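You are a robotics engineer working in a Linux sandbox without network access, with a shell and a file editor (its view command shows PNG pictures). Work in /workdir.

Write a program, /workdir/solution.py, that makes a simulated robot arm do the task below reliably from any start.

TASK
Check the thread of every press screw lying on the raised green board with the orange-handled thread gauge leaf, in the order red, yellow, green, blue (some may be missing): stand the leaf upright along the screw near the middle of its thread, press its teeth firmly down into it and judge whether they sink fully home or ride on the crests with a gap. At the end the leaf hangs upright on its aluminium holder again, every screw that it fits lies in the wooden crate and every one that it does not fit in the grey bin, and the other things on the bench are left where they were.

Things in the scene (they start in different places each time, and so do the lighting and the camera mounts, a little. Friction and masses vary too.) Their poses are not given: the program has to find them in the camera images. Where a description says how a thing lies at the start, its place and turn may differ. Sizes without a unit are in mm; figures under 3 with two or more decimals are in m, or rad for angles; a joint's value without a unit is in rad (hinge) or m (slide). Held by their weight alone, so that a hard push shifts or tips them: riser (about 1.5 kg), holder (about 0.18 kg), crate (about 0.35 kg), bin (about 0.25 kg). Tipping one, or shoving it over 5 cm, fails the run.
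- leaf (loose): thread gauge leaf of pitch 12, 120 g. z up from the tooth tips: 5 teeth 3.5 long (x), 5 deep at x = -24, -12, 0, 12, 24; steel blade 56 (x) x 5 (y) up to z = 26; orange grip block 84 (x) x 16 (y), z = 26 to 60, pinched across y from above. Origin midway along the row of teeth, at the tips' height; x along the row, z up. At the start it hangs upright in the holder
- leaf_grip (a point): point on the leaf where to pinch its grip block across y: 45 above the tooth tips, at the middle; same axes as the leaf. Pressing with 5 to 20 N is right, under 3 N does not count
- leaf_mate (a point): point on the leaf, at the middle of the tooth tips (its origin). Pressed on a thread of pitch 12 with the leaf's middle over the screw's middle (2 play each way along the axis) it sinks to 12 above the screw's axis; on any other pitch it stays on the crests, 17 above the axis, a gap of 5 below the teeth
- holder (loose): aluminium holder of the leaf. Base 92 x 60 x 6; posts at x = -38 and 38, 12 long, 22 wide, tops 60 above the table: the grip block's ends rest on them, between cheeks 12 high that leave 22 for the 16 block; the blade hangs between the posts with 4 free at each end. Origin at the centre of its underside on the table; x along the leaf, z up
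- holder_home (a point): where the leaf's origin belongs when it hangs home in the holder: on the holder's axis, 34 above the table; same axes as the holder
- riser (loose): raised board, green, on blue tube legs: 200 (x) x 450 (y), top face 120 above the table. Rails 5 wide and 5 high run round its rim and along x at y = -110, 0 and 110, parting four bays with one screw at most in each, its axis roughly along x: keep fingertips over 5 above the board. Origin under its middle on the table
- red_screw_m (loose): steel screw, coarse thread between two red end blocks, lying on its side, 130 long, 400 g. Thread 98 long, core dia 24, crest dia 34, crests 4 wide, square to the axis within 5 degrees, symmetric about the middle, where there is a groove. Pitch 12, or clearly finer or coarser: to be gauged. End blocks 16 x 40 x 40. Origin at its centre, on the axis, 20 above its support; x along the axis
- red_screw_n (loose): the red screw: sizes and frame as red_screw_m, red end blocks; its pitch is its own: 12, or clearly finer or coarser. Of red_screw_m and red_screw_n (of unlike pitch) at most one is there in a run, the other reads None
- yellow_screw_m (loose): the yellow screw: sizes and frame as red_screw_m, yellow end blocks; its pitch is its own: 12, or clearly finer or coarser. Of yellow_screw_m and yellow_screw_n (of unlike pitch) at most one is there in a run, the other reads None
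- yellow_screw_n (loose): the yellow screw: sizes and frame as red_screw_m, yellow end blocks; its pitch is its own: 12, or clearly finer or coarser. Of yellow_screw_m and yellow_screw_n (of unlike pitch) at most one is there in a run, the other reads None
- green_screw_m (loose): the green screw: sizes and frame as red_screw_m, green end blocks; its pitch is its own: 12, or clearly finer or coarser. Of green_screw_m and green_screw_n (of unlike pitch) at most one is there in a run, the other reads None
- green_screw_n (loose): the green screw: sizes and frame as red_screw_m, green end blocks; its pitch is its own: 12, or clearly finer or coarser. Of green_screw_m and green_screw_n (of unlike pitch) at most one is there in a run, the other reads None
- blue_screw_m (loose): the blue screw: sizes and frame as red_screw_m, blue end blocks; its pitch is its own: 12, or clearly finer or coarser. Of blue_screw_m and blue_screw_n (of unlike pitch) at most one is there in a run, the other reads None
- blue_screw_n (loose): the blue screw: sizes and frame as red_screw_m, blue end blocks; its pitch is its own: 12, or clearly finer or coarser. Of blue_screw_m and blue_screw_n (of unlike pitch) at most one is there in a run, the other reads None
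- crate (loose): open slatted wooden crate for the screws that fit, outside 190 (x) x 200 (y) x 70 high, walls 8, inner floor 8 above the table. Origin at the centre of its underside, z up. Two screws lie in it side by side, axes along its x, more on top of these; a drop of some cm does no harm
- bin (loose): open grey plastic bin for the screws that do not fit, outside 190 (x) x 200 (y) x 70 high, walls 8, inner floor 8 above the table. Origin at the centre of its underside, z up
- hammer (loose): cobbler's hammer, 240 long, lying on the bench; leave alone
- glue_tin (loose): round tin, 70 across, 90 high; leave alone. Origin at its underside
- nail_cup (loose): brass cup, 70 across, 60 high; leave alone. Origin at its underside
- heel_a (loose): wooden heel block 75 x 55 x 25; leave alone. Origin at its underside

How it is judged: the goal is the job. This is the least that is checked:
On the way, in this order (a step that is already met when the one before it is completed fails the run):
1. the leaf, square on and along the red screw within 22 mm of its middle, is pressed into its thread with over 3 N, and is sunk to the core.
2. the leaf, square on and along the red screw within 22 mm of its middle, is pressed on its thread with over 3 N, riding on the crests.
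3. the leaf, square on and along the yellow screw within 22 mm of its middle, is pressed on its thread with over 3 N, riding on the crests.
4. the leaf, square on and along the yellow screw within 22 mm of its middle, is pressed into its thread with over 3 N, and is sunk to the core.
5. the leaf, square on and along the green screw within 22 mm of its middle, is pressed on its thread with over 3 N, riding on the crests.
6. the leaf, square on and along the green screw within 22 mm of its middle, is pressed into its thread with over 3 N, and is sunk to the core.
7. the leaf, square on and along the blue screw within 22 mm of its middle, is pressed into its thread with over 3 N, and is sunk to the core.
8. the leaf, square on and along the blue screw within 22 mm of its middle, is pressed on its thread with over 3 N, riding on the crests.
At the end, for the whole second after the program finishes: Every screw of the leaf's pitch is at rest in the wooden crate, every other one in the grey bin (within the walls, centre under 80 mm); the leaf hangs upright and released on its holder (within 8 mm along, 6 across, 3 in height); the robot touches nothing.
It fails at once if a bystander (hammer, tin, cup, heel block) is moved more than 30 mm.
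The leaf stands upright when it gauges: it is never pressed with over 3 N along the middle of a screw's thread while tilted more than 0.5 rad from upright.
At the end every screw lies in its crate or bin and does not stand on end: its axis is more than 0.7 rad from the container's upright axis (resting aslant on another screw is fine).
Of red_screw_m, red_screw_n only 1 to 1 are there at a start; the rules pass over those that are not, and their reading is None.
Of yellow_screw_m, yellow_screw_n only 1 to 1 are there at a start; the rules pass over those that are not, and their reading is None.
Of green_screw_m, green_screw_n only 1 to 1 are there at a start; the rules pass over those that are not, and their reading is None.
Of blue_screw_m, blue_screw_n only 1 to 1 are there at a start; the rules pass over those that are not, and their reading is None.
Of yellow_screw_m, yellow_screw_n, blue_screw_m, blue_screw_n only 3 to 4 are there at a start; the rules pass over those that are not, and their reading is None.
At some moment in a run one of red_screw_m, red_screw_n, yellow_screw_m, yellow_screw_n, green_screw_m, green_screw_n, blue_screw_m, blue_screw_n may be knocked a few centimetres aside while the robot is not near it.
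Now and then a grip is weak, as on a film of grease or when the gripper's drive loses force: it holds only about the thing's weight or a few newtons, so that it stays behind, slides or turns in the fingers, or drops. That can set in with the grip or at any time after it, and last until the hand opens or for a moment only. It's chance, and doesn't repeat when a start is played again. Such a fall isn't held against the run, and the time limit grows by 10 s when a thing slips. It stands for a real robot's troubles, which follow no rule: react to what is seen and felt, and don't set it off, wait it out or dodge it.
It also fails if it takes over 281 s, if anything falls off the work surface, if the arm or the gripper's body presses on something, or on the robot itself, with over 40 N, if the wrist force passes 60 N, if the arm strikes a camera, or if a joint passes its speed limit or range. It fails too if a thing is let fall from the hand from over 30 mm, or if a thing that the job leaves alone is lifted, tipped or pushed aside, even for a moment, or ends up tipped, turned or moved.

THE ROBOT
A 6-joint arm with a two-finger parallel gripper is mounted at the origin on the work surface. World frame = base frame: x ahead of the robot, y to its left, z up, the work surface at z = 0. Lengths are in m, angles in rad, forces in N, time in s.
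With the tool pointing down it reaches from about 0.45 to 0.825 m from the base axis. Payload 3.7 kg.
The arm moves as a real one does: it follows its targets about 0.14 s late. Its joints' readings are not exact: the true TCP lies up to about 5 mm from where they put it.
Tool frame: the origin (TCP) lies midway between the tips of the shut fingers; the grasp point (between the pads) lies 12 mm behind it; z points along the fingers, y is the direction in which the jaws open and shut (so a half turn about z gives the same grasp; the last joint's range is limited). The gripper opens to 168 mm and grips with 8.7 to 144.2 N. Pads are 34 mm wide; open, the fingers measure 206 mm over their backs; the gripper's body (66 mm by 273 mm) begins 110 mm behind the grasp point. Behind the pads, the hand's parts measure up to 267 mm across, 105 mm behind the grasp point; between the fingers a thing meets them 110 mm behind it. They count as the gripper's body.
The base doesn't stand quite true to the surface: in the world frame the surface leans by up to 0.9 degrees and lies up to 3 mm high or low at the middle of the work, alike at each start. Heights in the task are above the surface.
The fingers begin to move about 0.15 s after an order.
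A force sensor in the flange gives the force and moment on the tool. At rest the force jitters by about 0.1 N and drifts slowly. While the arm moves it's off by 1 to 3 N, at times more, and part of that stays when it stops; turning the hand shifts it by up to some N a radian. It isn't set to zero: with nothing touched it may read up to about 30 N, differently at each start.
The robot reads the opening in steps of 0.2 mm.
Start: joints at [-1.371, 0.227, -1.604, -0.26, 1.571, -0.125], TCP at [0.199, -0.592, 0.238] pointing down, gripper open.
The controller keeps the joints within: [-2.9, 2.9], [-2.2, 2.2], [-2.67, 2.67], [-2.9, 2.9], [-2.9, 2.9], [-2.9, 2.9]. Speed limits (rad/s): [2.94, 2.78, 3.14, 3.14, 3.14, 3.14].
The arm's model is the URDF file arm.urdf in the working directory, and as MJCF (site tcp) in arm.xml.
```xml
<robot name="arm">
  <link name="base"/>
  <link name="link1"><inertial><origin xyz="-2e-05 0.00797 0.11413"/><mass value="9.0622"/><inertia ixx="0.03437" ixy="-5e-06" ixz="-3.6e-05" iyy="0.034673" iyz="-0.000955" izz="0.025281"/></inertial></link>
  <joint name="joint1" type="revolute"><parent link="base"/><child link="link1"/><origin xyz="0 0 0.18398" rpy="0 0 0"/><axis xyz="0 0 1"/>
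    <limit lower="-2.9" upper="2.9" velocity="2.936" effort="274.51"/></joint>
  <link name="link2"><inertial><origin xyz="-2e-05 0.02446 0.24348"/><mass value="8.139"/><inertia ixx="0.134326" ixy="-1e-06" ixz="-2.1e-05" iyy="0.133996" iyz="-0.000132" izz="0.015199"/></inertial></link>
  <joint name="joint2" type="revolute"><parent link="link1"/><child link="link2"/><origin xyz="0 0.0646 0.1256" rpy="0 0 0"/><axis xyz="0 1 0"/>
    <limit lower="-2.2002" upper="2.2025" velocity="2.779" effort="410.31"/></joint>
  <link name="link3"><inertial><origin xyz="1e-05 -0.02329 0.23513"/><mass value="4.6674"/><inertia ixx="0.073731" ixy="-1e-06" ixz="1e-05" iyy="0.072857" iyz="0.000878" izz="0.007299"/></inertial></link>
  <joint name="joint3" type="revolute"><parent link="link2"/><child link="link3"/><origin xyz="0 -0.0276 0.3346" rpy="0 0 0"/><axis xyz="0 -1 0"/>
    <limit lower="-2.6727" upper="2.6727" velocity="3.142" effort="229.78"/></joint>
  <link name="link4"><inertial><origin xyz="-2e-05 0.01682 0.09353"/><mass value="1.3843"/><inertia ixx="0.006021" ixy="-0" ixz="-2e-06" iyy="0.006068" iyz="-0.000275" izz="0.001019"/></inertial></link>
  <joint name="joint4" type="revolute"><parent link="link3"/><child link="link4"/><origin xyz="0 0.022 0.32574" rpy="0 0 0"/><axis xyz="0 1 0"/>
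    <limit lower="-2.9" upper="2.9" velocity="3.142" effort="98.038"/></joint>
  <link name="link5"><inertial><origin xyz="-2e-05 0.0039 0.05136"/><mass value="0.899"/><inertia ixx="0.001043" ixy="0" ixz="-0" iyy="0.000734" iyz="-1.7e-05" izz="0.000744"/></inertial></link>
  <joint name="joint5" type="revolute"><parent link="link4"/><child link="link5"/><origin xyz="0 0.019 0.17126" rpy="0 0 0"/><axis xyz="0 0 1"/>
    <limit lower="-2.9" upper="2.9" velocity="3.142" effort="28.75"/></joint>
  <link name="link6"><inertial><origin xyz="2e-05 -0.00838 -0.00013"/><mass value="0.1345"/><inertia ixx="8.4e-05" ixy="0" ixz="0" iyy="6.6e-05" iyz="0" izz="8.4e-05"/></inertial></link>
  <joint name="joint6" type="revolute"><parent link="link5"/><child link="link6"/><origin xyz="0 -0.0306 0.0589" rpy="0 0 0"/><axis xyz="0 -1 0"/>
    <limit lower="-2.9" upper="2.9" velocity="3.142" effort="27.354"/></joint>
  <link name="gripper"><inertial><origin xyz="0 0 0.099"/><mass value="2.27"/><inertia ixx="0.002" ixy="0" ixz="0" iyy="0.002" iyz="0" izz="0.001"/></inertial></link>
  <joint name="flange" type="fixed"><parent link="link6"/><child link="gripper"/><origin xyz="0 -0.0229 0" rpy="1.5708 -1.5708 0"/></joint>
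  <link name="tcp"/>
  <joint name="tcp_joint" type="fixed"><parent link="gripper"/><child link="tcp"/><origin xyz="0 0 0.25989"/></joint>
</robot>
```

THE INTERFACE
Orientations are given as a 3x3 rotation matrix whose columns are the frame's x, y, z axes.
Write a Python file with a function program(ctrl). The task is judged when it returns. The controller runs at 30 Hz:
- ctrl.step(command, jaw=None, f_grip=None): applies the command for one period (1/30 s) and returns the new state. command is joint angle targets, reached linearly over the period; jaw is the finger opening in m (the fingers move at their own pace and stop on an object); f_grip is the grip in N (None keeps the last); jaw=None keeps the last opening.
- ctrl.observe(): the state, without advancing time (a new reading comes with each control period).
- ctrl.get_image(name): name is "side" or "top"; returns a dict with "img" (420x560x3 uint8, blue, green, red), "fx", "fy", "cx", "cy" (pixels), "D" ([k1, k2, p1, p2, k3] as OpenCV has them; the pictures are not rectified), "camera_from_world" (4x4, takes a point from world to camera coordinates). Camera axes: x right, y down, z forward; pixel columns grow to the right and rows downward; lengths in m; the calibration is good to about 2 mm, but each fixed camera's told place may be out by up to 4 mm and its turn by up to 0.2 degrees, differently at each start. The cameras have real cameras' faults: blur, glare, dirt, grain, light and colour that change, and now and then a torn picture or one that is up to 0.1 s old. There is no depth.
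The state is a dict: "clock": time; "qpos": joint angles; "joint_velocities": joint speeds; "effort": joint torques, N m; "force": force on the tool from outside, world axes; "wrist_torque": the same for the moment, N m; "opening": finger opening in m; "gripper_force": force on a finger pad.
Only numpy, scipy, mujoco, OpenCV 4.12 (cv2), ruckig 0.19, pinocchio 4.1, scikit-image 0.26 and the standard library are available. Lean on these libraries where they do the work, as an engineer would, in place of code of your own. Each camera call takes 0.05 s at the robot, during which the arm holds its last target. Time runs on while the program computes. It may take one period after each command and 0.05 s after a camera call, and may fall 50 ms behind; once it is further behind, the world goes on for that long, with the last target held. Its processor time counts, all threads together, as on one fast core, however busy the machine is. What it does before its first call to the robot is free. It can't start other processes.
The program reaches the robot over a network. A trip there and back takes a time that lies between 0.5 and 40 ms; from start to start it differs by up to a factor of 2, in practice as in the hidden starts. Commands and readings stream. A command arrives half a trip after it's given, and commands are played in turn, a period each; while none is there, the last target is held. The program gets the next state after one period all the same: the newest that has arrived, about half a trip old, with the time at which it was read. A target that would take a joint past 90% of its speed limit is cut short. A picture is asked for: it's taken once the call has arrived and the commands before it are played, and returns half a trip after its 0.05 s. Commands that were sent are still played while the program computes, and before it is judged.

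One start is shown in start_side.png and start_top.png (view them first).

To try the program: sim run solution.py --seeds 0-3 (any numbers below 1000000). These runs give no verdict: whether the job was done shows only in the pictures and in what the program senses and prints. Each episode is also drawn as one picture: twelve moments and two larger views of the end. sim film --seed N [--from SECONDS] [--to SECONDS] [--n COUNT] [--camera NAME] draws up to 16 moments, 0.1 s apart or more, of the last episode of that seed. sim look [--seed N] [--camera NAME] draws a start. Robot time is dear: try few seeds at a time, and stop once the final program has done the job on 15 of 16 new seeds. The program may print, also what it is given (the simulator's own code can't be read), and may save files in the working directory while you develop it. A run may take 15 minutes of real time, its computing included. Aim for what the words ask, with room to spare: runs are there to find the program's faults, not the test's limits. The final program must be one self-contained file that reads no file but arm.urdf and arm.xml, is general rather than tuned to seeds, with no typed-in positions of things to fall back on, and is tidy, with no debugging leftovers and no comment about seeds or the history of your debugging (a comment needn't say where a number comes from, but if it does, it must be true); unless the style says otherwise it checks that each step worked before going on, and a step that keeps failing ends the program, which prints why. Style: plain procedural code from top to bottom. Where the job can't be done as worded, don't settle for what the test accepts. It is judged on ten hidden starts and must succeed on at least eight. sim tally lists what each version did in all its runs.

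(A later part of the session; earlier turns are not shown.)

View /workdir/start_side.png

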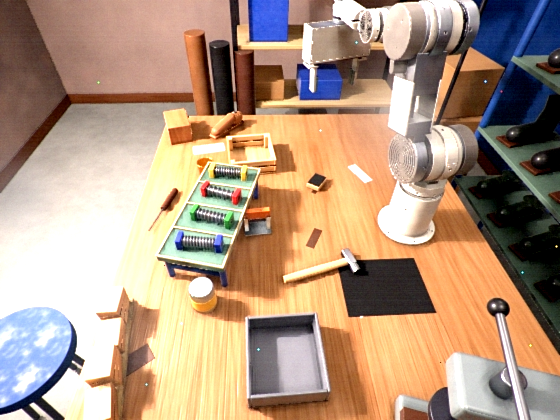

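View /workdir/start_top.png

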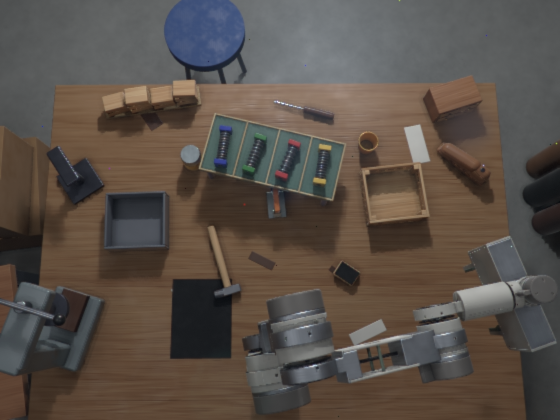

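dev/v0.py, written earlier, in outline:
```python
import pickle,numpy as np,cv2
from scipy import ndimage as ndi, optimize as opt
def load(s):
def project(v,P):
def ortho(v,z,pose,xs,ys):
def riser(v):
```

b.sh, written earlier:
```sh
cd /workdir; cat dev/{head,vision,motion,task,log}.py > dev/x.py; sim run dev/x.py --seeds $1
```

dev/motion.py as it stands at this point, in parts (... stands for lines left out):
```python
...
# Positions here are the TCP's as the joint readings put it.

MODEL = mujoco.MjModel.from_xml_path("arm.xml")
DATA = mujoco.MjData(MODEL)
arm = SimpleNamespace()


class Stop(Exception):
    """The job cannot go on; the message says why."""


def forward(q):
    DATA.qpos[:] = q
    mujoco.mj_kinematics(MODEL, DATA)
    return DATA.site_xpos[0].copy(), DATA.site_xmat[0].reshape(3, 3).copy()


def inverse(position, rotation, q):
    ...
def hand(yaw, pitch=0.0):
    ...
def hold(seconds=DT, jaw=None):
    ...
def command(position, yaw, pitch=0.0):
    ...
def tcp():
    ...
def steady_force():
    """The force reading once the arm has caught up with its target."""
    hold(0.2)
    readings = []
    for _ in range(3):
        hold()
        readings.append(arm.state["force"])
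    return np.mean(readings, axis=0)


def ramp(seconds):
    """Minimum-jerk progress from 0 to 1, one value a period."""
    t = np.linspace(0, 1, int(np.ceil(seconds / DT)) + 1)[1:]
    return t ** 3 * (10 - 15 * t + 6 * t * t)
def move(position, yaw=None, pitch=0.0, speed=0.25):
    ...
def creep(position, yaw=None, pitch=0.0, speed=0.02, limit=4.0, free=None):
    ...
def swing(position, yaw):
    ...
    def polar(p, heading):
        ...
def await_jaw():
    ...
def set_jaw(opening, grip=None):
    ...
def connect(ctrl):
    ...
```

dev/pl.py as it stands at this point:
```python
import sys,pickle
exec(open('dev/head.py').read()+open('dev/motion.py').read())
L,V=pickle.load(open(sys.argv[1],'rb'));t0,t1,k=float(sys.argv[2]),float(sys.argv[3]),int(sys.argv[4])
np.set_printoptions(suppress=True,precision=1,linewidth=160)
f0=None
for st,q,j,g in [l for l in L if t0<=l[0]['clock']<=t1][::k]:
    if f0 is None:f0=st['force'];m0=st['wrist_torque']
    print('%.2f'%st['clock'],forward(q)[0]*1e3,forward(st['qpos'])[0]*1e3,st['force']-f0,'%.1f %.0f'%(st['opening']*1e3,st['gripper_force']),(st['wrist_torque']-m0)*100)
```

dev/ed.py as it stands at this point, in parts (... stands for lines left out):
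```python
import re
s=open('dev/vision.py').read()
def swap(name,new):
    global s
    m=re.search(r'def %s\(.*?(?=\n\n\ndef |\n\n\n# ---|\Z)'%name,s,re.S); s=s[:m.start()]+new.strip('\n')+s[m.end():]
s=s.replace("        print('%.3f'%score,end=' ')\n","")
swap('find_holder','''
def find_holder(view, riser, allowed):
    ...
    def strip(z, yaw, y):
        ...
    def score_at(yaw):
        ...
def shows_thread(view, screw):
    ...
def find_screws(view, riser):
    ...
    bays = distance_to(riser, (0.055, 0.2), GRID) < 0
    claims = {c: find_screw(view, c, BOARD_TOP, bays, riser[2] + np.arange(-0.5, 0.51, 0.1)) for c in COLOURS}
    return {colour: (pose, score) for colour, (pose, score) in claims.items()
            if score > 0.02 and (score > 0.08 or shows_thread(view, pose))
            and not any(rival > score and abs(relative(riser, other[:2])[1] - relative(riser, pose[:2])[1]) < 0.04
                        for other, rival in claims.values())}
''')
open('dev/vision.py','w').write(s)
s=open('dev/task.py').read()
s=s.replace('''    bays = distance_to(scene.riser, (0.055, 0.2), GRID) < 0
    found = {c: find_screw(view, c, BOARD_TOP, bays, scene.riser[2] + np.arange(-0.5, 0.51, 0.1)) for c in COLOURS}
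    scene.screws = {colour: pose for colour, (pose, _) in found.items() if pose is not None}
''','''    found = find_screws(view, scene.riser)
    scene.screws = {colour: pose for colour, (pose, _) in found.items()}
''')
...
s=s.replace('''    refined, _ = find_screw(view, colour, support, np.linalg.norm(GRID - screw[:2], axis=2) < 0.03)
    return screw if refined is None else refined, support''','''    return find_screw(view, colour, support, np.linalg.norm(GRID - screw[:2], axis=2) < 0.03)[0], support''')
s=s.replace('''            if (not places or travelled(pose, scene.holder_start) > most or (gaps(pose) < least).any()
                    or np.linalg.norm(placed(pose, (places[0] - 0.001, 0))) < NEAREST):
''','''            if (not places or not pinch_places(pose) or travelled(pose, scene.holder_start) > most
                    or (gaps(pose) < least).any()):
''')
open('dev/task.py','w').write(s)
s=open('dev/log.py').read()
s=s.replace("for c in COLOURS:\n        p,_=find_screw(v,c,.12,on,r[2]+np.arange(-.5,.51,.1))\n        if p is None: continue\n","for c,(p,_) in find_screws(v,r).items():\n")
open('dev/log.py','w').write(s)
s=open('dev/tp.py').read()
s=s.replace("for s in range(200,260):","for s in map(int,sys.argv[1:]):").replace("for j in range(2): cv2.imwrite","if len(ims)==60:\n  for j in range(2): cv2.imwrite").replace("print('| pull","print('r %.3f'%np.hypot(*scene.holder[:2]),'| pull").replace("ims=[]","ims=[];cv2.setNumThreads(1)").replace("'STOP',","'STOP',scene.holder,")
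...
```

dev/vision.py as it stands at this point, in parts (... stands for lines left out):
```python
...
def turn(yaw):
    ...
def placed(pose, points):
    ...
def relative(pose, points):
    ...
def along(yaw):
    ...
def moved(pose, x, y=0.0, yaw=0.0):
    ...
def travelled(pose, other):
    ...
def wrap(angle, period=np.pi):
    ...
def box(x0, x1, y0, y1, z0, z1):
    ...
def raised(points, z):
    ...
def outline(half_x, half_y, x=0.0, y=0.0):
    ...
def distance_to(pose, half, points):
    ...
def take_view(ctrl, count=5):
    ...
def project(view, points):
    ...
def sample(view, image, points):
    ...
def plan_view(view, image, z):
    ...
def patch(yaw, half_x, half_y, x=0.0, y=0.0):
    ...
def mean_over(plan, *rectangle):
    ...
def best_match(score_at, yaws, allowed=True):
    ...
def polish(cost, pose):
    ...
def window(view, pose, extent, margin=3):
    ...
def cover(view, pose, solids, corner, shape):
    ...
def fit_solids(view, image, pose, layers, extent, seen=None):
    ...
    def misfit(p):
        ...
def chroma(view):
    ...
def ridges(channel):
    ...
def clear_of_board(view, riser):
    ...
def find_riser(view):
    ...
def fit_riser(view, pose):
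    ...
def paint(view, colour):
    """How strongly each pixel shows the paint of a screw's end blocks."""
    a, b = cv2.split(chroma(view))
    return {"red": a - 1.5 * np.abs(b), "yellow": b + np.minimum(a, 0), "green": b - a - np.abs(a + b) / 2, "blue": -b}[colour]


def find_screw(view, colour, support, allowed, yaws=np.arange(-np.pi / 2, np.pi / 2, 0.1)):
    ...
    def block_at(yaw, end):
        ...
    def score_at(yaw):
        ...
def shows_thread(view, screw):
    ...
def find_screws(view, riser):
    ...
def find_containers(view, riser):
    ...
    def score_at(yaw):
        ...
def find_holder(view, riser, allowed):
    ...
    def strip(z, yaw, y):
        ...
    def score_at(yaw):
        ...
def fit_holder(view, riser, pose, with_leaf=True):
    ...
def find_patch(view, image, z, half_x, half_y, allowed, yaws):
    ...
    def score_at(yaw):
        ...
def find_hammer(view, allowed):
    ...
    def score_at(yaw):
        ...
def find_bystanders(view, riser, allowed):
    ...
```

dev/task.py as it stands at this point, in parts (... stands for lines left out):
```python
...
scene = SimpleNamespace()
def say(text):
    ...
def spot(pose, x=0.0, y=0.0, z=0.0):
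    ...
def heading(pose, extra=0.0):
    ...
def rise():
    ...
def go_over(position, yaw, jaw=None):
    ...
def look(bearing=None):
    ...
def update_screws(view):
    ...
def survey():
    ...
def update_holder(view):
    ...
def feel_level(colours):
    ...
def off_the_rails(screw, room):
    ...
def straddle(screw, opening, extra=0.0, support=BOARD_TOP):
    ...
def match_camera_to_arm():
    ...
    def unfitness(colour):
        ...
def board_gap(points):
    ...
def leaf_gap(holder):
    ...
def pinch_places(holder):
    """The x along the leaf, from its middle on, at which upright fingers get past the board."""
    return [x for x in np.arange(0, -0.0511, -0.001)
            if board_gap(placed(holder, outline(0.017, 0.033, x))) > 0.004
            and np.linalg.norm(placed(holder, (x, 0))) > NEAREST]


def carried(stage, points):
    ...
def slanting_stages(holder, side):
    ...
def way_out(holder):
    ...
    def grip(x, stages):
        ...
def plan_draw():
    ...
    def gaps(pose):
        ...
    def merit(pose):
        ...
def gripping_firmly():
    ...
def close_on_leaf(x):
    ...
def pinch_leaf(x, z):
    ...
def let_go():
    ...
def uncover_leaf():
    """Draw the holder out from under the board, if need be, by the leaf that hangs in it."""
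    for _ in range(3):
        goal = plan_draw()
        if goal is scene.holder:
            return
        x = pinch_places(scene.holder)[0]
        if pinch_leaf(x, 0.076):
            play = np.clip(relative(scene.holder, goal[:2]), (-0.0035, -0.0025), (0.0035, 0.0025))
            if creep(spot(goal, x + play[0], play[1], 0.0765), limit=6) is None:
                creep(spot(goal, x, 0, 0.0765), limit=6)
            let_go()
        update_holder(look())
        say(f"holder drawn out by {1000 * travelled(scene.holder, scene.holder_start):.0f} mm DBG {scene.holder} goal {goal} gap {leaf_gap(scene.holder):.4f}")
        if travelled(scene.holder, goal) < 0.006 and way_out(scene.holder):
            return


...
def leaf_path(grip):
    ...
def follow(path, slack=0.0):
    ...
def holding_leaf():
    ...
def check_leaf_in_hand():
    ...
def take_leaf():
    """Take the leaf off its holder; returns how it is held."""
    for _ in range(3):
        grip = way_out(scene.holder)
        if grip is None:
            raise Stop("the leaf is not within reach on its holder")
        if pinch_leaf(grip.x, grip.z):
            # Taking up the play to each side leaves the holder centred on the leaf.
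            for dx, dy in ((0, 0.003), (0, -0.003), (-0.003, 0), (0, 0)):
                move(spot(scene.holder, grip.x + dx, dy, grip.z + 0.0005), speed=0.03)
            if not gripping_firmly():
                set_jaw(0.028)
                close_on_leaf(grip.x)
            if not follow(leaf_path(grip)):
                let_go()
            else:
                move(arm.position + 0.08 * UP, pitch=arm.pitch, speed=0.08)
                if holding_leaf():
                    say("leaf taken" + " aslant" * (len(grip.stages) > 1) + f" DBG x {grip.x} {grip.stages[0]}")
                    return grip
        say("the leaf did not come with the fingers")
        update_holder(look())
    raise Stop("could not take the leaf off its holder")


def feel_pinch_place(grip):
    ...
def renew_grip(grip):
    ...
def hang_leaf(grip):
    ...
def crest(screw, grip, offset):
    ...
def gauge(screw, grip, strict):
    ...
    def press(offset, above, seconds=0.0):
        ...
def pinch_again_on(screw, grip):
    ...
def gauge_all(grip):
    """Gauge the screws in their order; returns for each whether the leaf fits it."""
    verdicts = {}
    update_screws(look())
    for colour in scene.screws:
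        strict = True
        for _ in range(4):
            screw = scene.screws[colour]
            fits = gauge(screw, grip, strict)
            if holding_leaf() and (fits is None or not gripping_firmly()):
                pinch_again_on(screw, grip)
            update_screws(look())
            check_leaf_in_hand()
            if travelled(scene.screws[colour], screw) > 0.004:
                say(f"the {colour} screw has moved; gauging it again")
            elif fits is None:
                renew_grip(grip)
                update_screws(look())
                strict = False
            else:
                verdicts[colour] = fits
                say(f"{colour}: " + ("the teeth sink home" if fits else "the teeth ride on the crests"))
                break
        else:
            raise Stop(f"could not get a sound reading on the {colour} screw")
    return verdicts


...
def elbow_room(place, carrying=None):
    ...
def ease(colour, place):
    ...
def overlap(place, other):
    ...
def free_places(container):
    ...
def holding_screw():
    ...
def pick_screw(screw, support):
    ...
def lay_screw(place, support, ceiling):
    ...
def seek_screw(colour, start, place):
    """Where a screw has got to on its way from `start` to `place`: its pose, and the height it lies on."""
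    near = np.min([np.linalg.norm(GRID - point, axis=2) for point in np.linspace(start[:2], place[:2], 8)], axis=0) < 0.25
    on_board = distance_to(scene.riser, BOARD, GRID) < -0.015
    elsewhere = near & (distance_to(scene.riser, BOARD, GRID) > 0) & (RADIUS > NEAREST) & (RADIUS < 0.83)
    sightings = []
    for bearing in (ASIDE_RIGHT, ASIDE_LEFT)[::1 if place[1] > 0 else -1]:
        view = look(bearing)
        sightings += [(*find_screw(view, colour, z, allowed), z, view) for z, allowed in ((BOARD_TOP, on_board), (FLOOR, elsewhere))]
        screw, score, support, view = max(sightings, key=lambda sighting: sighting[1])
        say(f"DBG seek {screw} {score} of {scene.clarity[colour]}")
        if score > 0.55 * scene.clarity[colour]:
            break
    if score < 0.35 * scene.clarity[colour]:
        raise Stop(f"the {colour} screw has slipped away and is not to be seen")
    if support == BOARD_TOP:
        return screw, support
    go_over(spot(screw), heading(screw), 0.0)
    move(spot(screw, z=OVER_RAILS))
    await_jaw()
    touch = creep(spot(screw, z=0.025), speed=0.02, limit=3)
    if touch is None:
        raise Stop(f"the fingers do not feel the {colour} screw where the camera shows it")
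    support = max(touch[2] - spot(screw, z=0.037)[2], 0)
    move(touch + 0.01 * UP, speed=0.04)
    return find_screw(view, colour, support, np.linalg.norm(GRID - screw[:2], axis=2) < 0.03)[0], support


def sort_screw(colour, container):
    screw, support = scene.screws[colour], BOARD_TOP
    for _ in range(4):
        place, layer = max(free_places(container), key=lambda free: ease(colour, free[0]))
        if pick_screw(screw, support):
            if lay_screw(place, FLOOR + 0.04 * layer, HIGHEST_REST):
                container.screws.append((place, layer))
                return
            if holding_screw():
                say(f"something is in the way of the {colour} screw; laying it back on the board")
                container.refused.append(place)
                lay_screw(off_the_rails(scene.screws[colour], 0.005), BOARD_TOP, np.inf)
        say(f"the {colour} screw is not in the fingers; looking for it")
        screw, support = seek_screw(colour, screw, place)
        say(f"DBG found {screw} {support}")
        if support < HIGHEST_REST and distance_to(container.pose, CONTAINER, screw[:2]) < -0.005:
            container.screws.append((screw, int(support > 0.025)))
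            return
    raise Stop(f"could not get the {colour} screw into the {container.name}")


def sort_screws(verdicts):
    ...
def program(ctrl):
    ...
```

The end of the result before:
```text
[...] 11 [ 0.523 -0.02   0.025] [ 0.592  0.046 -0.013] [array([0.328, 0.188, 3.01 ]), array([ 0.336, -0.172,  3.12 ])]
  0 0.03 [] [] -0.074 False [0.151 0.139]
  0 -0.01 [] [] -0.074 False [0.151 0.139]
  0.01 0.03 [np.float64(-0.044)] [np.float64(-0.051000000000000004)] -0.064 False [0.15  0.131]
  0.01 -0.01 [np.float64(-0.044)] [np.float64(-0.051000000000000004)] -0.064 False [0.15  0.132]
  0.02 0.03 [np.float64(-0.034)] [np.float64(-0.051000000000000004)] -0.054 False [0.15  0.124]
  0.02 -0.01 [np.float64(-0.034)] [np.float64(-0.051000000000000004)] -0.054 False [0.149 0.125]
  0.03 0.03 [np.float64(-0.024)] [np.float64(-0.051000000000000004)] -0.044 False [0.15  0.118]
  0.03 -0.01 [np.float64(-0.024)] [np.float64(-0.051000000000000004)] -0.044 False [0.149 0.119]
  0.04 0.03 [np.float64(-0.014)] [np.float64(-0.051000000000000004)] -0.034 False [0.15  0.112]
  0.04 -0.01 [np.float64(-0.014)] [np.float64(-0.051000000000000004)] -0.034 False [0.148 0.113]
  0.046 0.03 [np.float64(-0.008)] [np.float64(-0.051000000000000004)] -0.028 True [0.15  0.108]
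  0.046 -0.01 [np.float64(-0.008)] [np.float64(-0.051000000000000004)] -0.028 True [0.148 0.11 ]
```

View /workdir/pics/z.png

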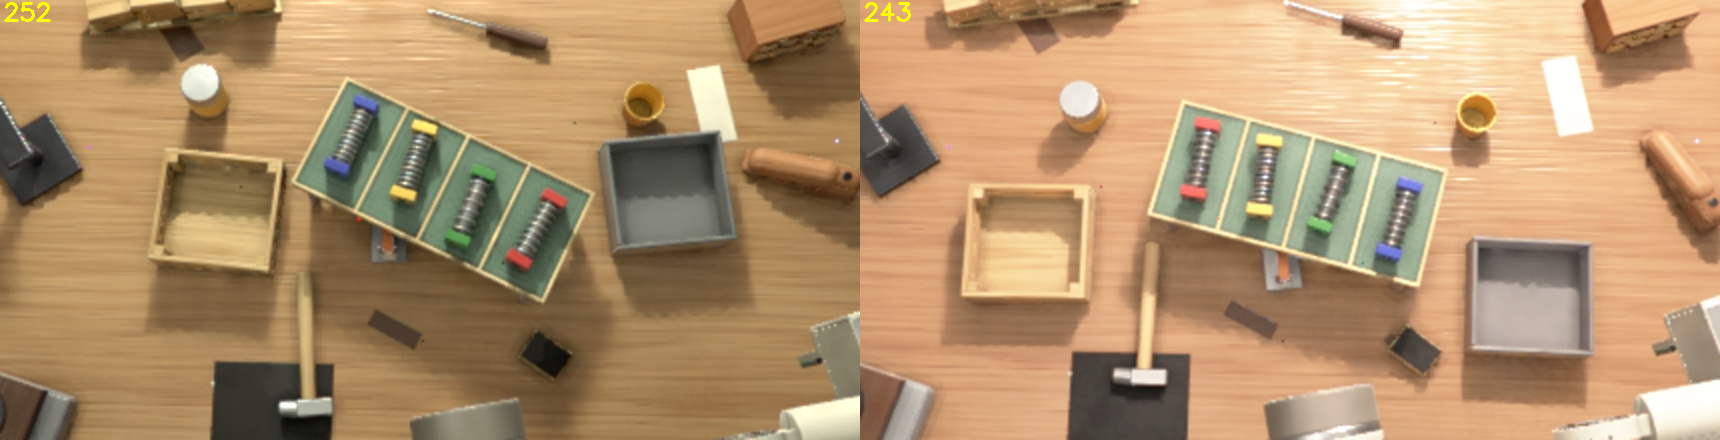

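```bash
cd /workdir; cat > dev/head.py <<'E'
"""Gauge the threads of the press screws with the leaf, hang the leaf up again and sort the screws.

The top camera finds the things; the fingers then feel the bench's height and the offset between
camera and arm. Each verdict comes from how deep the leaf goes at several places along the thread.
Every step is checked and retried; one that keeps failing ends the program, which prints why.
Lengths are in m, angles in rad, forces in N and heights above the bench.
"""
from types import SimpleNamespace

import cv2
import mujoco
import numpy as np
from scipy import ndimage, optimize
from scipy.spatial.transform import Rotation

DT = 1 / 30
UP = np.array([0.0, 0.0, 1.0])
COLOURS = ("red", "yellow", "green", "blue")

# Half sizes (x, y) of the things, and the board's legs in its own frame.
BOARD = (0.100, 0.225)
CONTAINER = (0.095, 0.100)
HOLDER = (0.046, 0.030)
SCREW = (0.065, 0.020)
LEGS = [(x, y) for x in (-0.08, 0.08) for y in (-0.2, 0.2)]

# Heights of the things.
BOARD_TOP, BOARD_UNDERSIDE = 0.120, 0.100
WALL_TOP, FLOOR = 0.070, 0.008                # of the crate and the bin
LEAF_TOP, LEAF_HOME = 0.094, 0.034            # top and tooth tips of the hanging leaf
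LEAF_PIVOT = np.array([0.038, 0.0, 0.060])    # where its far end rests, in the holder's frame
HIGHEST_REST = 0.056                          # a sorted screw may lie on something this high

# Where the TCP may go.
TRAVEL = 0.24                                 # height at which it clears everything
OVER_RAILS = 0.134                            # height at which it clears the board's rails
NEAREST = 0.396                               # least distance from the base axis, when low
ASIDE_LEFT, ASIDE_RIGHT = 0.85, -0.95         # bearings at which the arm does not hide the board

# The grid of bench points on which things are looked for.
CELL = 0.004
GRID = np.dstack(np.meshgrid(np.arange(0.2, 0.94, CELL), np.arange(-0.7, 0.7, CELL), indexing="ij"))
RADIUS = np.linalg.norm(GRID, axis=2)


class Stop(Exception):
    """The job cannot go on; the message says why."""


E
cat > dev/ed.py <<'E'
import re
s=open('dev/motion.py').read()
s=s.replace('''class Stop(Exception):
    """The job cannot go on; the message says why."""


''','')
open('dev/motion.py','w').write(s)
s=open('dev/vision.py').read()
s=s.replace('''    return {"red": a - 1.5 * np.abs(b), "yellow": b + np.minimum(a, 0), "green": b - a - np.abs(a + b) / 2, "blue": -b}[colour]''','''    return {"red": a - 1.5 * np.abs(b), "yellow": b + np.minimum(a, 0),
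            "green": b - a - np.abs(a + b) / 2, "blue": -b}[colour]''')
s=s.rstrip('\n')+'\n\n\n'
open('dev/vision.py','w').write(s)
s=open('dev/task.py').read()
s=s.replace("np.arange(0, -0.0511, -0.001)","np.arange(0, -0.0531, -0.001)")
s=s.replace('''    for _ in range(3):
        goal = plan_draw()
        if goal is scene.holder:
            return
        x = pinch_places(scene.holder)[0]
        if pinch_leaf(x, 0.076):
            play = np.clip(relative(scene.holder, goal[:2]), (-0.0035, -0.0025), (0.0035, 0.0025))
            if creep(spot(goal, x + play[0], play[1], 0.0765), limit=6) is None:
                creep(spot(goal, x, 0, 0.0765), limit=6)
''','''    for _ in range(4):
        goal = plan_draw()
        if goal is scene.holder:
            return
        x = pinch_places(scene.holder)[0]
        # Near the base the arm cannot go the whole way with one pinch.
        step = [p for p in np.linspace(scene.holder, goal, 20) if np.linalg.norm(placed(p, (x, 0))) > NEAREST][-1]
        if pinch_leaf(x, 0.076):
            play = np.clip(relative(scene.holder, step[:2]), (-0.0035, -0.0025), (0.0035, 0.0025))
            if creep(spot(step, x + play[0], play[1], 0.0765), limit=6) is None:
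                creep(spot(step, x, 0, 0.0765), limit=6)
''')
s=s.replace('''mm DBG {scene.holder} goal {goal} gap {leaf_gap(scene.holder):.4f}")''','''mm")
        say(f"DBG {scene.holder} goal {goal} gap {leaf_gap(scene.holder):.4f}")''')
s=s.replace(''' + f" DBG x {grip.x} {grip.stages[0]}")''',''')
                    say(f"DBG x {grip.x} {grip.stages[0]}")''')
s=s.replace('''        sightings += [(*find_screw(view, colour, z, allowed), z, view) for z, allowed in ((BOARD_TOP, on_board), (FLOOR, elsewhere))]
''','''        for z, allowed in ((BOARD_TOP, on_board), (FLOOR, elsewhere)):
            sightings.append((*find_screw(view, colour, z, allowed), z, view))
''')
s=s.replace('''    near = np.min([np.linalg.norm(GRID - point, axis=2) for point in np.linspace(start[:2], place[:2], 8)], axis=0) < 0.25
''','''    way = np.linspace(start[:2], place[:2], 8)
    near = np.min([np.linalg.norm(GRID - point, axis=2) for point in way], axis=0) < 0.25
''')
open('dev/task.py','w').write(s)
E
python3 dev/ed.py; cat > dev/mk.sh <<'E'
cd /workdir; cat dev/{head,vision,motion,task}.py | grep -v 'DBG' > solution.py; python3 -m pyflakes solution.py; awk 'length>120{print FILENAME": "FNR}' solution.py
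E
bash dev/mk.sh; python3 - <<'E'
import time,sys; sys.path.insert(0,'dev')
from v0 import load
exec(open('solution.py').read()); say=print; arm.ctrl=None
v=load(211)['top'];take_view=lambda c:v
for f in (survey,plan_draw,lambda:update_screws(v),lambda:update_holder(v)):
    t=time.process_time();f();print(time.process_time()-t)
E
bash dev/b.sh 211,238,252,207
```

```text
solution.py:915:13: local variable 'seat' is assigned to but never used
screws on the board: red, yellow, green, blue
2.565027273
0.3230093479999998
1.2977138180000005
0.5470470680000004
seed 211: ran (221.51 s, 18.14 s of it while the program computed)
  peaks (forces smoothed over 0.04 s; joint_speed as a share of its limit): {'wrist_N': 18.23, 'joint_speed': 0.57}
  printed:
       0.0 s  screws on the board: red, yellow, green, blue
       0.0 s  DBG holder [0.427 0.086 0.119] in riser [-0.002 -0.013] rho 0.04
      16.8 s  DBG level [-6.638 -7.331  0.63 ]
      30.3 s  DBG red shifted [-4.75  -3.341] -0.004793926518260994 [-15.433 -56.438]
      30.3 s  DBG blue shifted [-3.825 28.541] -0.1369655456140087 [ -11.729 -132.376]
      30.3 s  camera and arm differ by [4.1 4.1] mm
      36.1 s  DBG level [-6.781 -7.573  0.757]
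      47.3 s  holder drawn out by 17 mm
      47.3 s  DBG [0.41  0.083 0.1  ] goal [0.389 0.081 0.119] gap -0.0230
      59.1 s  holder drawn out by 36 mm
      59.1 s  DBG [0.391 0.082 0.099] goal [0.388 0.081 0.1  ] gap -0.0042
      74.8 s  leaf taken aslant
      74.8 s  DBG x -0.002 (array([0.04 , 0.   , 0.062]), 0, 0.18800000000000006)
      87.7 s  DBG load [-1.5  0.   9.5]
      88.7 s  DBG {0.0: -5.48, 4.8: -0.54} [-0.019  0.   ]
      90.7 s  red: the teeth sink home
     101.0 s  DBG load [-2.4 -0.7  9.2]
     102.0 s  DBG {0.0: -5.47, 4.8: -0.54} [-0.017 -0.002]
     103.8 s  yellow: the teeth sink home
     113.8 s  DBG load [-1.5 -1.   9. ]
     114.9 s  DBG {0.0: -5.51, 4.8: -0.59} [-0.026 -0.002]
     116.5 s  green: the teeth sink home
     129.4 s  DBG load [-1.  -0.2  9.5]
     129.4 s  DBG {0.0: -0.61, 4.8: -0.71, -4.8: -0.71, 2.4: -0.73, -2.4: -0.73} [-0.111]
     131.6 s  blue: the teeth ride on the crests
     148.6 s  DBG seat [ 0.646 -0.053 -0.221]
     152.2 s  leaf hung on its holder
     167.3 s  DBG put [ 0.521 -0.835 17.696]
     168.3 s  the green screw is in the crate
     184.2 s  DBG put [ 0.546  0.552 18.598]
     185.2 s  the blue screw is in the bin
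     200.6 s  DBG put [ 0.516 -0.763 17.887]
     201.6 s  the yellow screw is in the crate
     215.6 s  DBG put [ 0.466 -0.812 57.425]
     216.6 s  the red screw is in the crate
     218.8 s  done
    log data/run_102884.pkl {'red': 12.0, 'yellow': 12.0, 'green': 11.9, 'blue': 9.0}
seed 238: ran (256.47 s, 21.26 s of it while the program computed)
  peaks (forces smoothed over 0.04 s; joint_speed as a share of its limit): {'wrist_N': 18.12, 'joint_speed': 0.57}
  printed:
       0.0 s  screws on the board: red, yellow, green, blue
       0.0 s  DBG holder [0.501 0.015 0.027] in riser [ 0.028 -0.006] rho 0.05
      16.5 s  DBG level [-6.579 -6.952  0.559]
      30.4 s  DBG red shifted [-3.944 -4.33 ] -0.00584373557769027 [  1.936 -59.075]
      30.4 s  camera and arm differ by [3.8 4.4] mm
      30.4 s  DBG level [-6.579 -6.952  0.559]
      45.5 s  holder drawn out by 46 mm
      45.5 s  DBG [0.455 0.014 0.027] goal [0.455 0.014 0.027] gap -0.0241
      63.0 s  leaf taken aslant
      63.0 s  DBG x -0.021 (array([0.04 , 0.   , 0.061]), 0, 0.16800000000000004)
      77.9 s  DBG load [-2.7 -0.   9. ]
      79.7 s  DBG {0.0: -0.85, 4.8: -0.74, -4.8: -5.63} [-0.046 -4.893]
      83.7 s  DBG red shifted [-5.718 -0.14 ] -0.006655633194984915 [ -3.809 -58.679]
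      83.7 s  the red screw has moved; gauging it again
      92.9 s  the leaf has shifted in the fingers; gripping it afresh
     108.6 s  DBG pinch place -0.022913724745123053 wanted -0.021
     121.2 s  DBG load [-2.4  0.3  9. ]
     122.2 s  DBG {0.0: -5.56, 4.8: -0.7} [-0.052 -0.016]
     124.3 s  red: the teeth sink home
     134.6 s  DBG load [-2.   1.1  9.2]
     135.6 s  DBG {0.0: -5.6, 4.8: -0.74} [-0.061 -0.017]
     137.6 s  yellow: the teeth sink home
     148.5 s  DBG load [-1.6  0.3  9. ]
     149.5 s  DBG {0.0: -5.57, 4.8: -0.71} [-0.061 -0.017]
     151.4 s  green: the teeth sink home
     164.0 s  DBG load [-2.4  0.4  9.3]
     164.0 s  DBG {0.0: -0.81, 4.8: -0.94, -4.8: -1.01, 2.4: -1.01, -2.4: -0.87} [-0.103]
     165.8 s  blue: the teeth ride on the crests
     184.0 s  DBG seat [ 0.437  0.084 -0.116]
     188.0 s  leaf hung on its holder
     202.8 s  DBG put [ 0.604  0.448 18.527]
     203.8 s  the blue screw is in the bin
     219.3 s  DBG put [ 0.631 -0.683 18.375]
     220.3 s  the yellow screw is in the crate
     235.4 s  DBG put [ 0.787 -0.773 18.482]
     236.4 s  the red screw is in the crate
     250.4 s  DBG put [ 0.582 -0.713 58.16 ]
     251.4 s  the green screw is in the crate
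     253.7 s  done
    WEAK (82.9, 19) (82.9, 12) 2
    log data/run_92770.pkl {'red': 11.9, 'yellow': 12.0, 'green': 12.0, 'blue': 9.0}
seed 252: ran (218.95 s, 17.86 s of it while the program computed)
  peaks (forces smoothed over 0.04 s; joint_speed as a share of its limit): {'wrist_N': 16.33, 'joint_speed': 0.59}
  printed:
       0.0 s  screws on the board: red, yellow, green, blue
       0.0 s  DBG holder [0.5   0.063 0.032] in riser [0.012 0.057] rho -0.46
      16.5 s  DBG level [-6.779 -6.436  0.744]
      31.0 s  DBG red shifted [-28.241  -9.642] -0.004861029036270614 [ -29.068 -171.847]
      31.0 s  DBG yellow shifted [ 1.435 -3.865] -0.0012745663028928544 [16.666 55.195]
      31.0 s  camera and arm differ by [-0.3  4.1] mm
      36.6 s  DBG level [-6.654 -6.471  0.668]
      49.3 s  holder drawn out by 44 mm
      49.3 s  DBG [0.46  0.082 0.026] goal [0.462 0.081 0.032] gap -0.0105
      67.7 s  leaf taken aslant
      67.7 s  DBG x -0.013000000000000001 (array([0.04 , 0.   , 0.061]), 0, 0.18200000000000005)
      81.1 s  DBG load [-1.8  0.9  9.3]
      82.1 s  DBG {0.0: -4.77, 4.8: 0.03} [-0.108 -0.072]
      83.9 s  red: the teeth sink home
      97.2 s  DBG load [-2.9  1.2  9.2]
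      97.2 s  DBG {0.0: 0.11, 4.8: 0.07, -4.8: 0.01, 2.4: 0.05, -2.4: 0.08} [-0.044]
      99.6 s  yellow: the teeth ride on the crests
     112.5 s  DBG load [-2.1 -0.3  9.3]
     112.5 s  DBG {0.0: 0.07, 4.8: -0.04, -4.8: -0.07, 2.4: -0.04, -2.4: -0.16} [-0.058]
     114.5 s  green: the teeth ride on the crests
     127.9 s  DBG load [-2.   0.   9.2]
     127.9 s  DBG {0.0: 0.05, 4.8: 0.0, -4.8: -0.05, 2.4: -0.02, -2.4: -0.02} [-0.09]
     129.8 s  blue: the teeth ride on the crests
     146.9 s  DBG seat [1.771 0.125 0.412]
     150.4 s  leaf hung on its holder
     166.0 s  DBG put [ 0.743  0.429 18.337]
     167.0 s  the red screw is in the crate
     182.4 s  DBG put [ 0.541 -0.475 18.672]
     183.4 s  the blue screw is in the bin
     198.9 s  DBG put [ 0.618 -0.488 18.681]
     199.9 s  the yellow screw is in the bin
     212.8 s  DBG put [ 0.686 -0.65  63.181]
     213.8 s  the green screw is in the bin
     216.1 s  done
    WEAK (55.7, 45) (56.2, 45) 17
    log data/run_149658.pkl {'red': 12.0, 'yellow': 9.0, 'green': 15.9, 'blue': 9.0}
seed 207: ran (184.19 s, 16.45 s of it while the program computed)
  peaks (forces smoothed over 0.04 s; joint_speed as a share of its limit): {'wrist_N': 21.32, 'joint_speed': 0.59}
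  printed:
       0.0 s  screws on the board: red, yellow, green, blue
       0.0 s  DBG holder [ 0.372  0.205 -0.056] in riser [-0.069  0.259] rho 0.08
      16.1 s  DBG level [-6.682 -6.516  0.658]
      29.9 s  camera and arm differ by [1.7 1.4] mm
      29.9 s  DBG level [-6.682 -6.516  0.658]
      40.6 s  leaf taken
      40.6 s  DBG x 0.0 (array([0.038, 0.   , 0.09 ]), 0.0, 0.0)
      55.1 s  DBG load [-2.4  0.1  9.4]
      55.1 s  DBG {0.0: -0.49, 4.8: -0.63, -4.8: -0.63, 2.4: -0.61, -2.4: -0.59} [-0.08]
      57.4 s  DBG green shifted [-23.505 -38.032] 0.06213736138345328 [-20.174 -88.287]
      57.4 s  red: the teeth ride on the crests
      70.9 s  DBG load [-2.5 -0.2  9. ]
      70.9 s  DBG {0.0: -0.52, 4.8: -0.58, -4.8: -0.58, 2.4: -0.59, -2.4: -0.56} [-0.042]
      72.8 s  yellow: the teeth ride on the crests
      86.1 s  DBG load [-1.8 -0.5  9.1]
      86.1 s  DBG {0.0: -0.51, 4.8: -0.7, -4.8: -0.72, 2.4: -0.67, -2.4: -0.64} [-0.128]
      88.0 s  green: the teeth ride on the crests
     100.7 s  DBG load [-2.6 -0.2  9.2]
     100.7 s  DBG {0.0: -0.51, 4.8: -0.57, -4.8: -0.68, 2.4: -0.6, -2.4: -0.59} [-0.116]
     102.5 s  blue: the teeth ride on the crests
     113.5 s  DBG seat [ 1.182  0.396 -0.315]
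     116.8 s  leaf hung on its holder
     131.4 s  DBG put [ 0.494 -0.456 18.566]
     132.4 s  the blue screw is in the bin
     148.6 s  DBG put [ 0.666 -0.511 18.715]
     149.6 s  the yellow screw is in the bin
     163.2 s  DBG put [ 0.462 -0.485 58.391]
     164.2 s  the green screw is in the bin
     178.1 s  DBG put [ 0.601 -0.472 58.179]
     179.1 s  the red screw is in the bin
     181.5 s  done
    log data/run_143731.pkl {'red': 16.0, 'yellow': 9.0, 'green': 15.9, 'blue': 9.0}
seed 207 drawn, picture: /workdir/pics/film_125_207.png
seed 211 drawn, picture: /workdir/pics/film_125_211.png
seed 238 drawn, picture: /workdir/pics/film_125_238.png
seed 252 drawn, picture: /workdir/pics/film_125_252.png
4 run
```

```bash
cd /workdir; cat dev/pl.py; python3 dev/pl.py data/run_92770.pkl 72 84 5; sim tally | tail -2
```

View /workdir/pics/film_125_238.png

```text
import sys,pickle
exec(open('dev/head.py').read()+open('dev/motion.py').read())
L,V=pickle.load(open(sys.argv[1],'rb'));t0,t1,k=float(sys.argv[2]),float(sys.argv[3]),int(sys.argv[4])
np.set_printoptions(suppress=True,precision=1,linewidth=160)
f0=None
for st,q,j,g in [l for l in L if t0<=l[0]['clock']<=t1][::k]:
    if f0 is None:f0=st['force'];m0=st['wrist_torque']
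    print('%.2f'%st['clock'],forward(q)[0]*1e3,forward(st['qpos'])[0]*1e3,st['force']-f0,'%.1f %.0f'%(st['opening']*1e3,st['gripper_force']),(st['wrist_torque']-m0)*100)
72.02 [562.  -27.9 194. ] [562.2 -27.9 195.2] [0. 0. 0.] 15.7 100 [0. 0. 0.]
72.18 [562.  -27.9 194.5] [562.6 -28.  195.2] [-0.4  0.1  2.3] 15.7 100 [ 1.3 10.3 -0.3]
72.35 [562.  -27.9 200.6] [562.5 -27.9 195.2] [ 2.7 -0.5  1.7] 15.7 100 [-14.1 -79.7  -0.6]
72.52 [565.3 -27.8 202.2] [561.5 -27.7 199.6] [ 0.6 -0.2 -4.9] 15.7 100 [ -5.7 -10.4  -0.1]
72.68 [566.8 -27.7 201.4] [566.4 -27.8 203.2] [ 2.  -0.3 -4. ] 15.7 100 [ -5.2 -26.1   0.1]
72.85 [566.8 -27.7 200. ] [566.5 -27.6 200.6] [ 1.4 -0.1 -4.9] 15.7 100 [ -4.4 -18.2  -0.3]
73.02 [566.8 -27.7 198.7] [567.  -27.7 200.3] [ 0.8  0.4 -4.4] 15.7 100 [ -6.5 -18.3  -0.7]
73.18 [566.8 -27.7 197.4] [566.8 -27.7 198.6] [ 1.3  0.1 -4.9] 15.7 100 [ -7.  -17.7  -0.6]
73.35 [566.8 -27.7 196.1] [566.8 -27.6 197.1] [ 1.2  0.  -4.6] 15.7 100 [ -6.1 -19.    0. ]
73.52 [566.8 -27.7 194.7] [566.8 -27.6 195.7] [ 1.   0.8 -4.4] 15.7 100 [ -6.3 -18.6  -0.2]
73.68 [566.8 -27.7 194.7] [567.3 -27.7 195.3] [0.3 0.2 2.3] 15.7 100 [-1.6  6.8 -0.3]
73.85 [566.8 -27.7 195.6] [567.3 -27.7 195.3] [0.2 0.4 2. ] 15.7 100 [-2.9  6.   0.2]
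74.02 [564.8 -27.8 197.4] [566.6 -27.6 195.5] [ 1.9 -0.6 -2.2] 15.7 100 [ -8.9 -39.9   0.1]
74.18 [557.2 -28.  197.1] [560.9 -27.2 195.8] [ 1.8 -0.4 -5.8] 15.7 100 [ -4.3 -13.3   1.1]
74.35 [557.2 -28.  195.8] [557.5 -27.8 198.2] [ 1.5 -0.3 -4.1] 15.7 100 [ -7.1 -16.8  -0.5]
74.52 [557.2 -28.  194.5] [557.2 -27.9 195.9] [ 1.7 -0.2 -4.8] 15.7 100 [ -5.9 -17.7   0.7]
74.68 [557.2 -28.  193.1] [557.2 -27.9 194.1] [ 2.3  0.4 -4.5] 15.7 100 [ -4.1 -36.7   0.7]
74.85 [557.2 -28.  191.8] [557.2 -27.9 192.8] [ 2.  -0.1 -4.4] 15.7 100 [ -4.  -35.8   0.2]
75.02 [557.2 -28.  190.5] [557.2 -28.  191.5] [ 2.4  0.7 -4.1] 15.7 100 [ -3.7 -41.4   1.6]
75.18 [557.2 -28.  190. ] [557.5 -28.  190.5] [0.9 0.6 1.3] 15.7 100 [1.1 3.3 1.5]
75.35 [557.2 -28.  190. ] [557.6 -28.  190.5] [0.7 0.1 2.2] 15.7 100 [0.2 6.6 0.7]
75.52 [557.2 -28.  197.1] [557.1 -27.9 190.6] [ 4.6 -0.3 -4.7] 15.7 100 [  -9.5 -101.6    0.9]
75.68 [557.2 -28.  197.4] [556.9 -27.9 196. ] [ 2.1  0.4 -4.8] 15.7 100 [ -5.4 -20.5   1.5]
75.85 [557.2 -28.  196.3] [557.2 -28.  197.2] [ 1.6 -0.5 -5.2] 15.7 100 [ -5.9 -16.8  -0.3]
76.02 [557.2 -28.  195. ] [557.6 -28.  196.9] [ 1.5 -0.6 -4.9] 15.7 100 [ -6.1 -19.1  -0.1]
76.18 [557.2 -28.  193.7] [557.3 -28.  194.9] [ 1.2  0.3 -4.6] 15.7 100 [ -7.1 -20.   -0.3]
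76.35 [557.2 -28.  192.4] [557.2 -28.  193.4] [ 1.8 -0.2 -4.4] 15.7 100 [ -7.6 -18.3   0.3]
76.52 [557.2 -28.  191. ] [557.2 -28.  192.1] [ 1.7 -0.2 -4.6] 15.7 100 [ -6.9 -19.    0.3]
76.68 [557.2 -28.  189.7] [557.2 -28.  190.7] [ 1.3  0.2 -4.7] 15.7 100 [ -6.2 -18.1  -0. ]
76.85 [557.2 -28.  190. ] [557.7 -28.1 190.5] [ 0.1 -0.   1.2] 15.7 100 [0.1 5.5 0.4]
77.02 [557.2 -28.  189.8] [557.7 -28.1 190.5] [0.1 0.3 1.3] 15.7 100 [-0.2  5.8  0.4]
77.18 [557.2 -28.  189.7] [557.6 -28.  190.4] [0.3 0.  2.7] 15.7 100 [-2.6 -0.  -0. ]
77.35 [557.2 -28.  189.6] [557.7 -28.1 190.4] [-0.9  0.4  4.1] 15.7 100 [ 0.8 23.7  0.3]
77.52 [557.2 -28.  189.5] [557.7 -28.1 190.4] [-0.9  0.2  4.1] 15.7 100 [ 2.6 25.   1.1]
77.68 [557.2 -28.  189.5] [557.7 -28.1 190.4] [-0.6  0.7  4.6] 15.7 100 [ 2.7 24.4  1.2]
77.85 [557.2 -28.  189.4] [557.7 -28.1 190.4] [-0.5  0.5  4.5] 15.7 100 [ 3.5 26.   0.2]
78.02 [557.2 -28.  193.3] [557.8 -28.1 190.4] [-0.7  0.4  4.8] 15.7 100 [ 2.7 23.7  0.9]
78.18 [559.2 -27.9 197.3] [555.9 -27.7 192.8] [ 0.7  0.7 -5.8] 15.7 100 [-3.1 -9.9 -0.5]
78.35 [566.8 -27.7 197. ] [563.2 -28.6 198.9] [ 1.4  0.4 -2.8] 15.7 100 [ -9.2 -25.   -0.3]
78.52 [566.8 -27.7 195.7] [566.3 -28.1 195.2] [-1.4 -0.1  7.8] 15.7 100 [-17.4  21.3  -0.4]
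78.68 [566.8 -27.7 196.2] [566.6 -28.  195.4] [ 1.  -0.8 -3.1] 15.7 100 [-16.5 -23.8  -1.6]
78.85 [566.8 -27.7 194.7] [566.8 -27.9 195.8] [ 1.4 -0.2 -4.5] 15.7 100 [ -6.7 -19.8  -0.5]
79.02 [566.8 -27.7 193.3] [567.1 -27.8 195.2] [ 0.8 -0.2 -2.1] 15.7 100 [-5.7 -7.6 -0.6]
79.18 [566.8 -27.7 192. ] [566.9 -27.8 193.4] [ 2.4  0.2 -4.5] 15.7 100 [ -3.2 -50.1   0. ]
79.35 [566.8 -27.7 190.7] [566.8 -27.8 191.7] [ 2.5  0.2 -4.5] 15.7 100 [ -3.3 -50.1   0.9]
79.52 [566.8 -27.7 189.4] [566.8 -27.8 190.4] [ 0.1 -0.3  0.3] 15.7 100 [ 1.4  1.3 -0.1]
79.68 [566.8 -27.7 189.9] [567.2 -27.8 190.4] [0.2 0.1 1.7] 15.7 100 [ 0.9 10.6  0.4]
79.85 [566.8 -27.7 191.8] [567.2 -27.8 190.4] [0.3 0.2 2.2] 15.7 100 [-0.4  1.2  0.2]
80.02 [566.8 -27.7 191.9] [566.4 -27.7 190.5] [ 3.1 -0.6 -3.8] 15.7 100 [-10.  -59.9  -0. ]
80.18 [566.8 -27.7 191.9] [566.2 -27.7 190.8] [ 1.5 -0.5 -5. ] 15.7 100 [ -5.6 -23.4  -0. ]
80.35 [566.8 -27.7 190.1] [566.4 -27.7 191.2] [ 1.  -0.5 -5. ] 15.7 100 [ -6.7 -14.1  -0.7]
80.52 [566.8 -27.7 190.1] [567.2 -27.8 191.3] [ 0.8  0.4 -4.5] 15.7 100 [ -4.8 -17.5   0.9]
80.68 [566.8 -27.7 190.1] [566.9 -27.8 190.5] [ 1.1 -0.3 -3.6] 16.4 0 [ -8.7 -20.7   0.2]
80.85 [566.8 -27.7 190.1] [567.  -27.8 190.4] [ 1.5  0.  -3.7] 20.8 0 [ -6.1 -21.8   0.5]
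81.02 [566.8 -27.7 190.2] [566.8 -27.8 190.2] [ 1.6 -0.  -4. ] 21.1 0 [ -6.6 -22.    0.6]
81.18 [566.8 -27.7 190.3] [566.8 -27.8 190.2] [ 1.4 -0.6 -3.8] 21.1 0 [ -6.3 -22.7  -0.1]
81.35 [566.8 -27.7 190.3] [566.8 -27.7 190.2] [ 1.6  0.4 -3.6] 15.7 100 [ -7.5 -18.2   0.4]
81.52 [566.8 -27.7 190.5] [566.8 -27.7 190.2] [ 1.9 -0.1 -2.9] 15.7 100 [ -9.5 -33.4   0.4]
81.68 [566.8 -27.7 208.6] [565.3 -27.4 191.2] [ 2.7 -0.  -7.7] 15.7 100 [ -1.5 -50.2   1. ]
81.85 [566.8 -27.7 236.5] [565.4 -27.4 214. ] [ 1.6  1.2 -5.9] 15.7 100 [ -4.9 -18.3   0.2]
82.02 [566.8 -27.8 240. ] [567.9 -27.9 239.1] [ 1.  -0.4 -1.4] 15.7 100 [ -6.5 -20.1   0. ]
82.18 [565.5 -36.4 240. ] [566.2 -28.1 239.3] [ 1.9  1.5 -5.1] 15.7 100 [  9.9 -17.8   0.8]
82.35 [558.7 -71.7 240. ] [564.4 -42.3 238.9] [ 1.4  3.6 -4.4] 15.7 100 [ 29.7 -27.2   1.9]
82.52 [ 540.  -136.5  240. ] [555.1 -85.5 238.9] [ 3.6  2.8 -5.7] 15.7 100 [ 27.4 -33.5  -0.1]
82.68 [ 502.9 -218.7  240. ] [ 532.4 -155.5  238.8] [ 3.6  2.6 -4.5] 15.7 100 [ 10.8 -41.6  -3.2]
82.85 [ 448.3 -299.3  240. ] [ 490.7 -239.   239. ] [ 2.9 -0.6 -4.4] 15.7 56 [-17.2 -40.7  -8.5]
83.02 [ 387.7 -362.1  240. ] [ 433.5 -316.5  239.3] [ 1.1 -3.  -2.4] 15.7 100 [-28.4 -23.4 -14.2]
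83.18 [ 337.5 -401.   240. ] [ 374.  -374.1  239.7] [ 1.3 -2.  -4.9] 15.7 100 [-32.3  -3.5 -20.3]
83.35 [ 309.4 -418.9  240. ] [ 328.2 -407.7  239.8] [-1.7 -2.1 -5. ] 15.7 100 [-27.2   7.1 -24.8]
83.52 [ 302.5 -423.   240. ] [ 305.7 -421.5  239.8] [-0.2 -0.7 -4.4] 15.7 100 [-19.5   4.1 -22.7]
83.68 [ 302.5 -423.   240. ] [ 302.8 -422.8  239.8] [ 0.8 -0.3 -5.3] 15.7 100 [ -3.9 -20.2 -25. ]
version 21, dev/x.py: 4 runs, on seeds 207,211,238,252; peak wrist force 21 N, highest fall 2 mm, largest shift of a thing to be left alone 2 mm
The program as it stands hasn't run.
```

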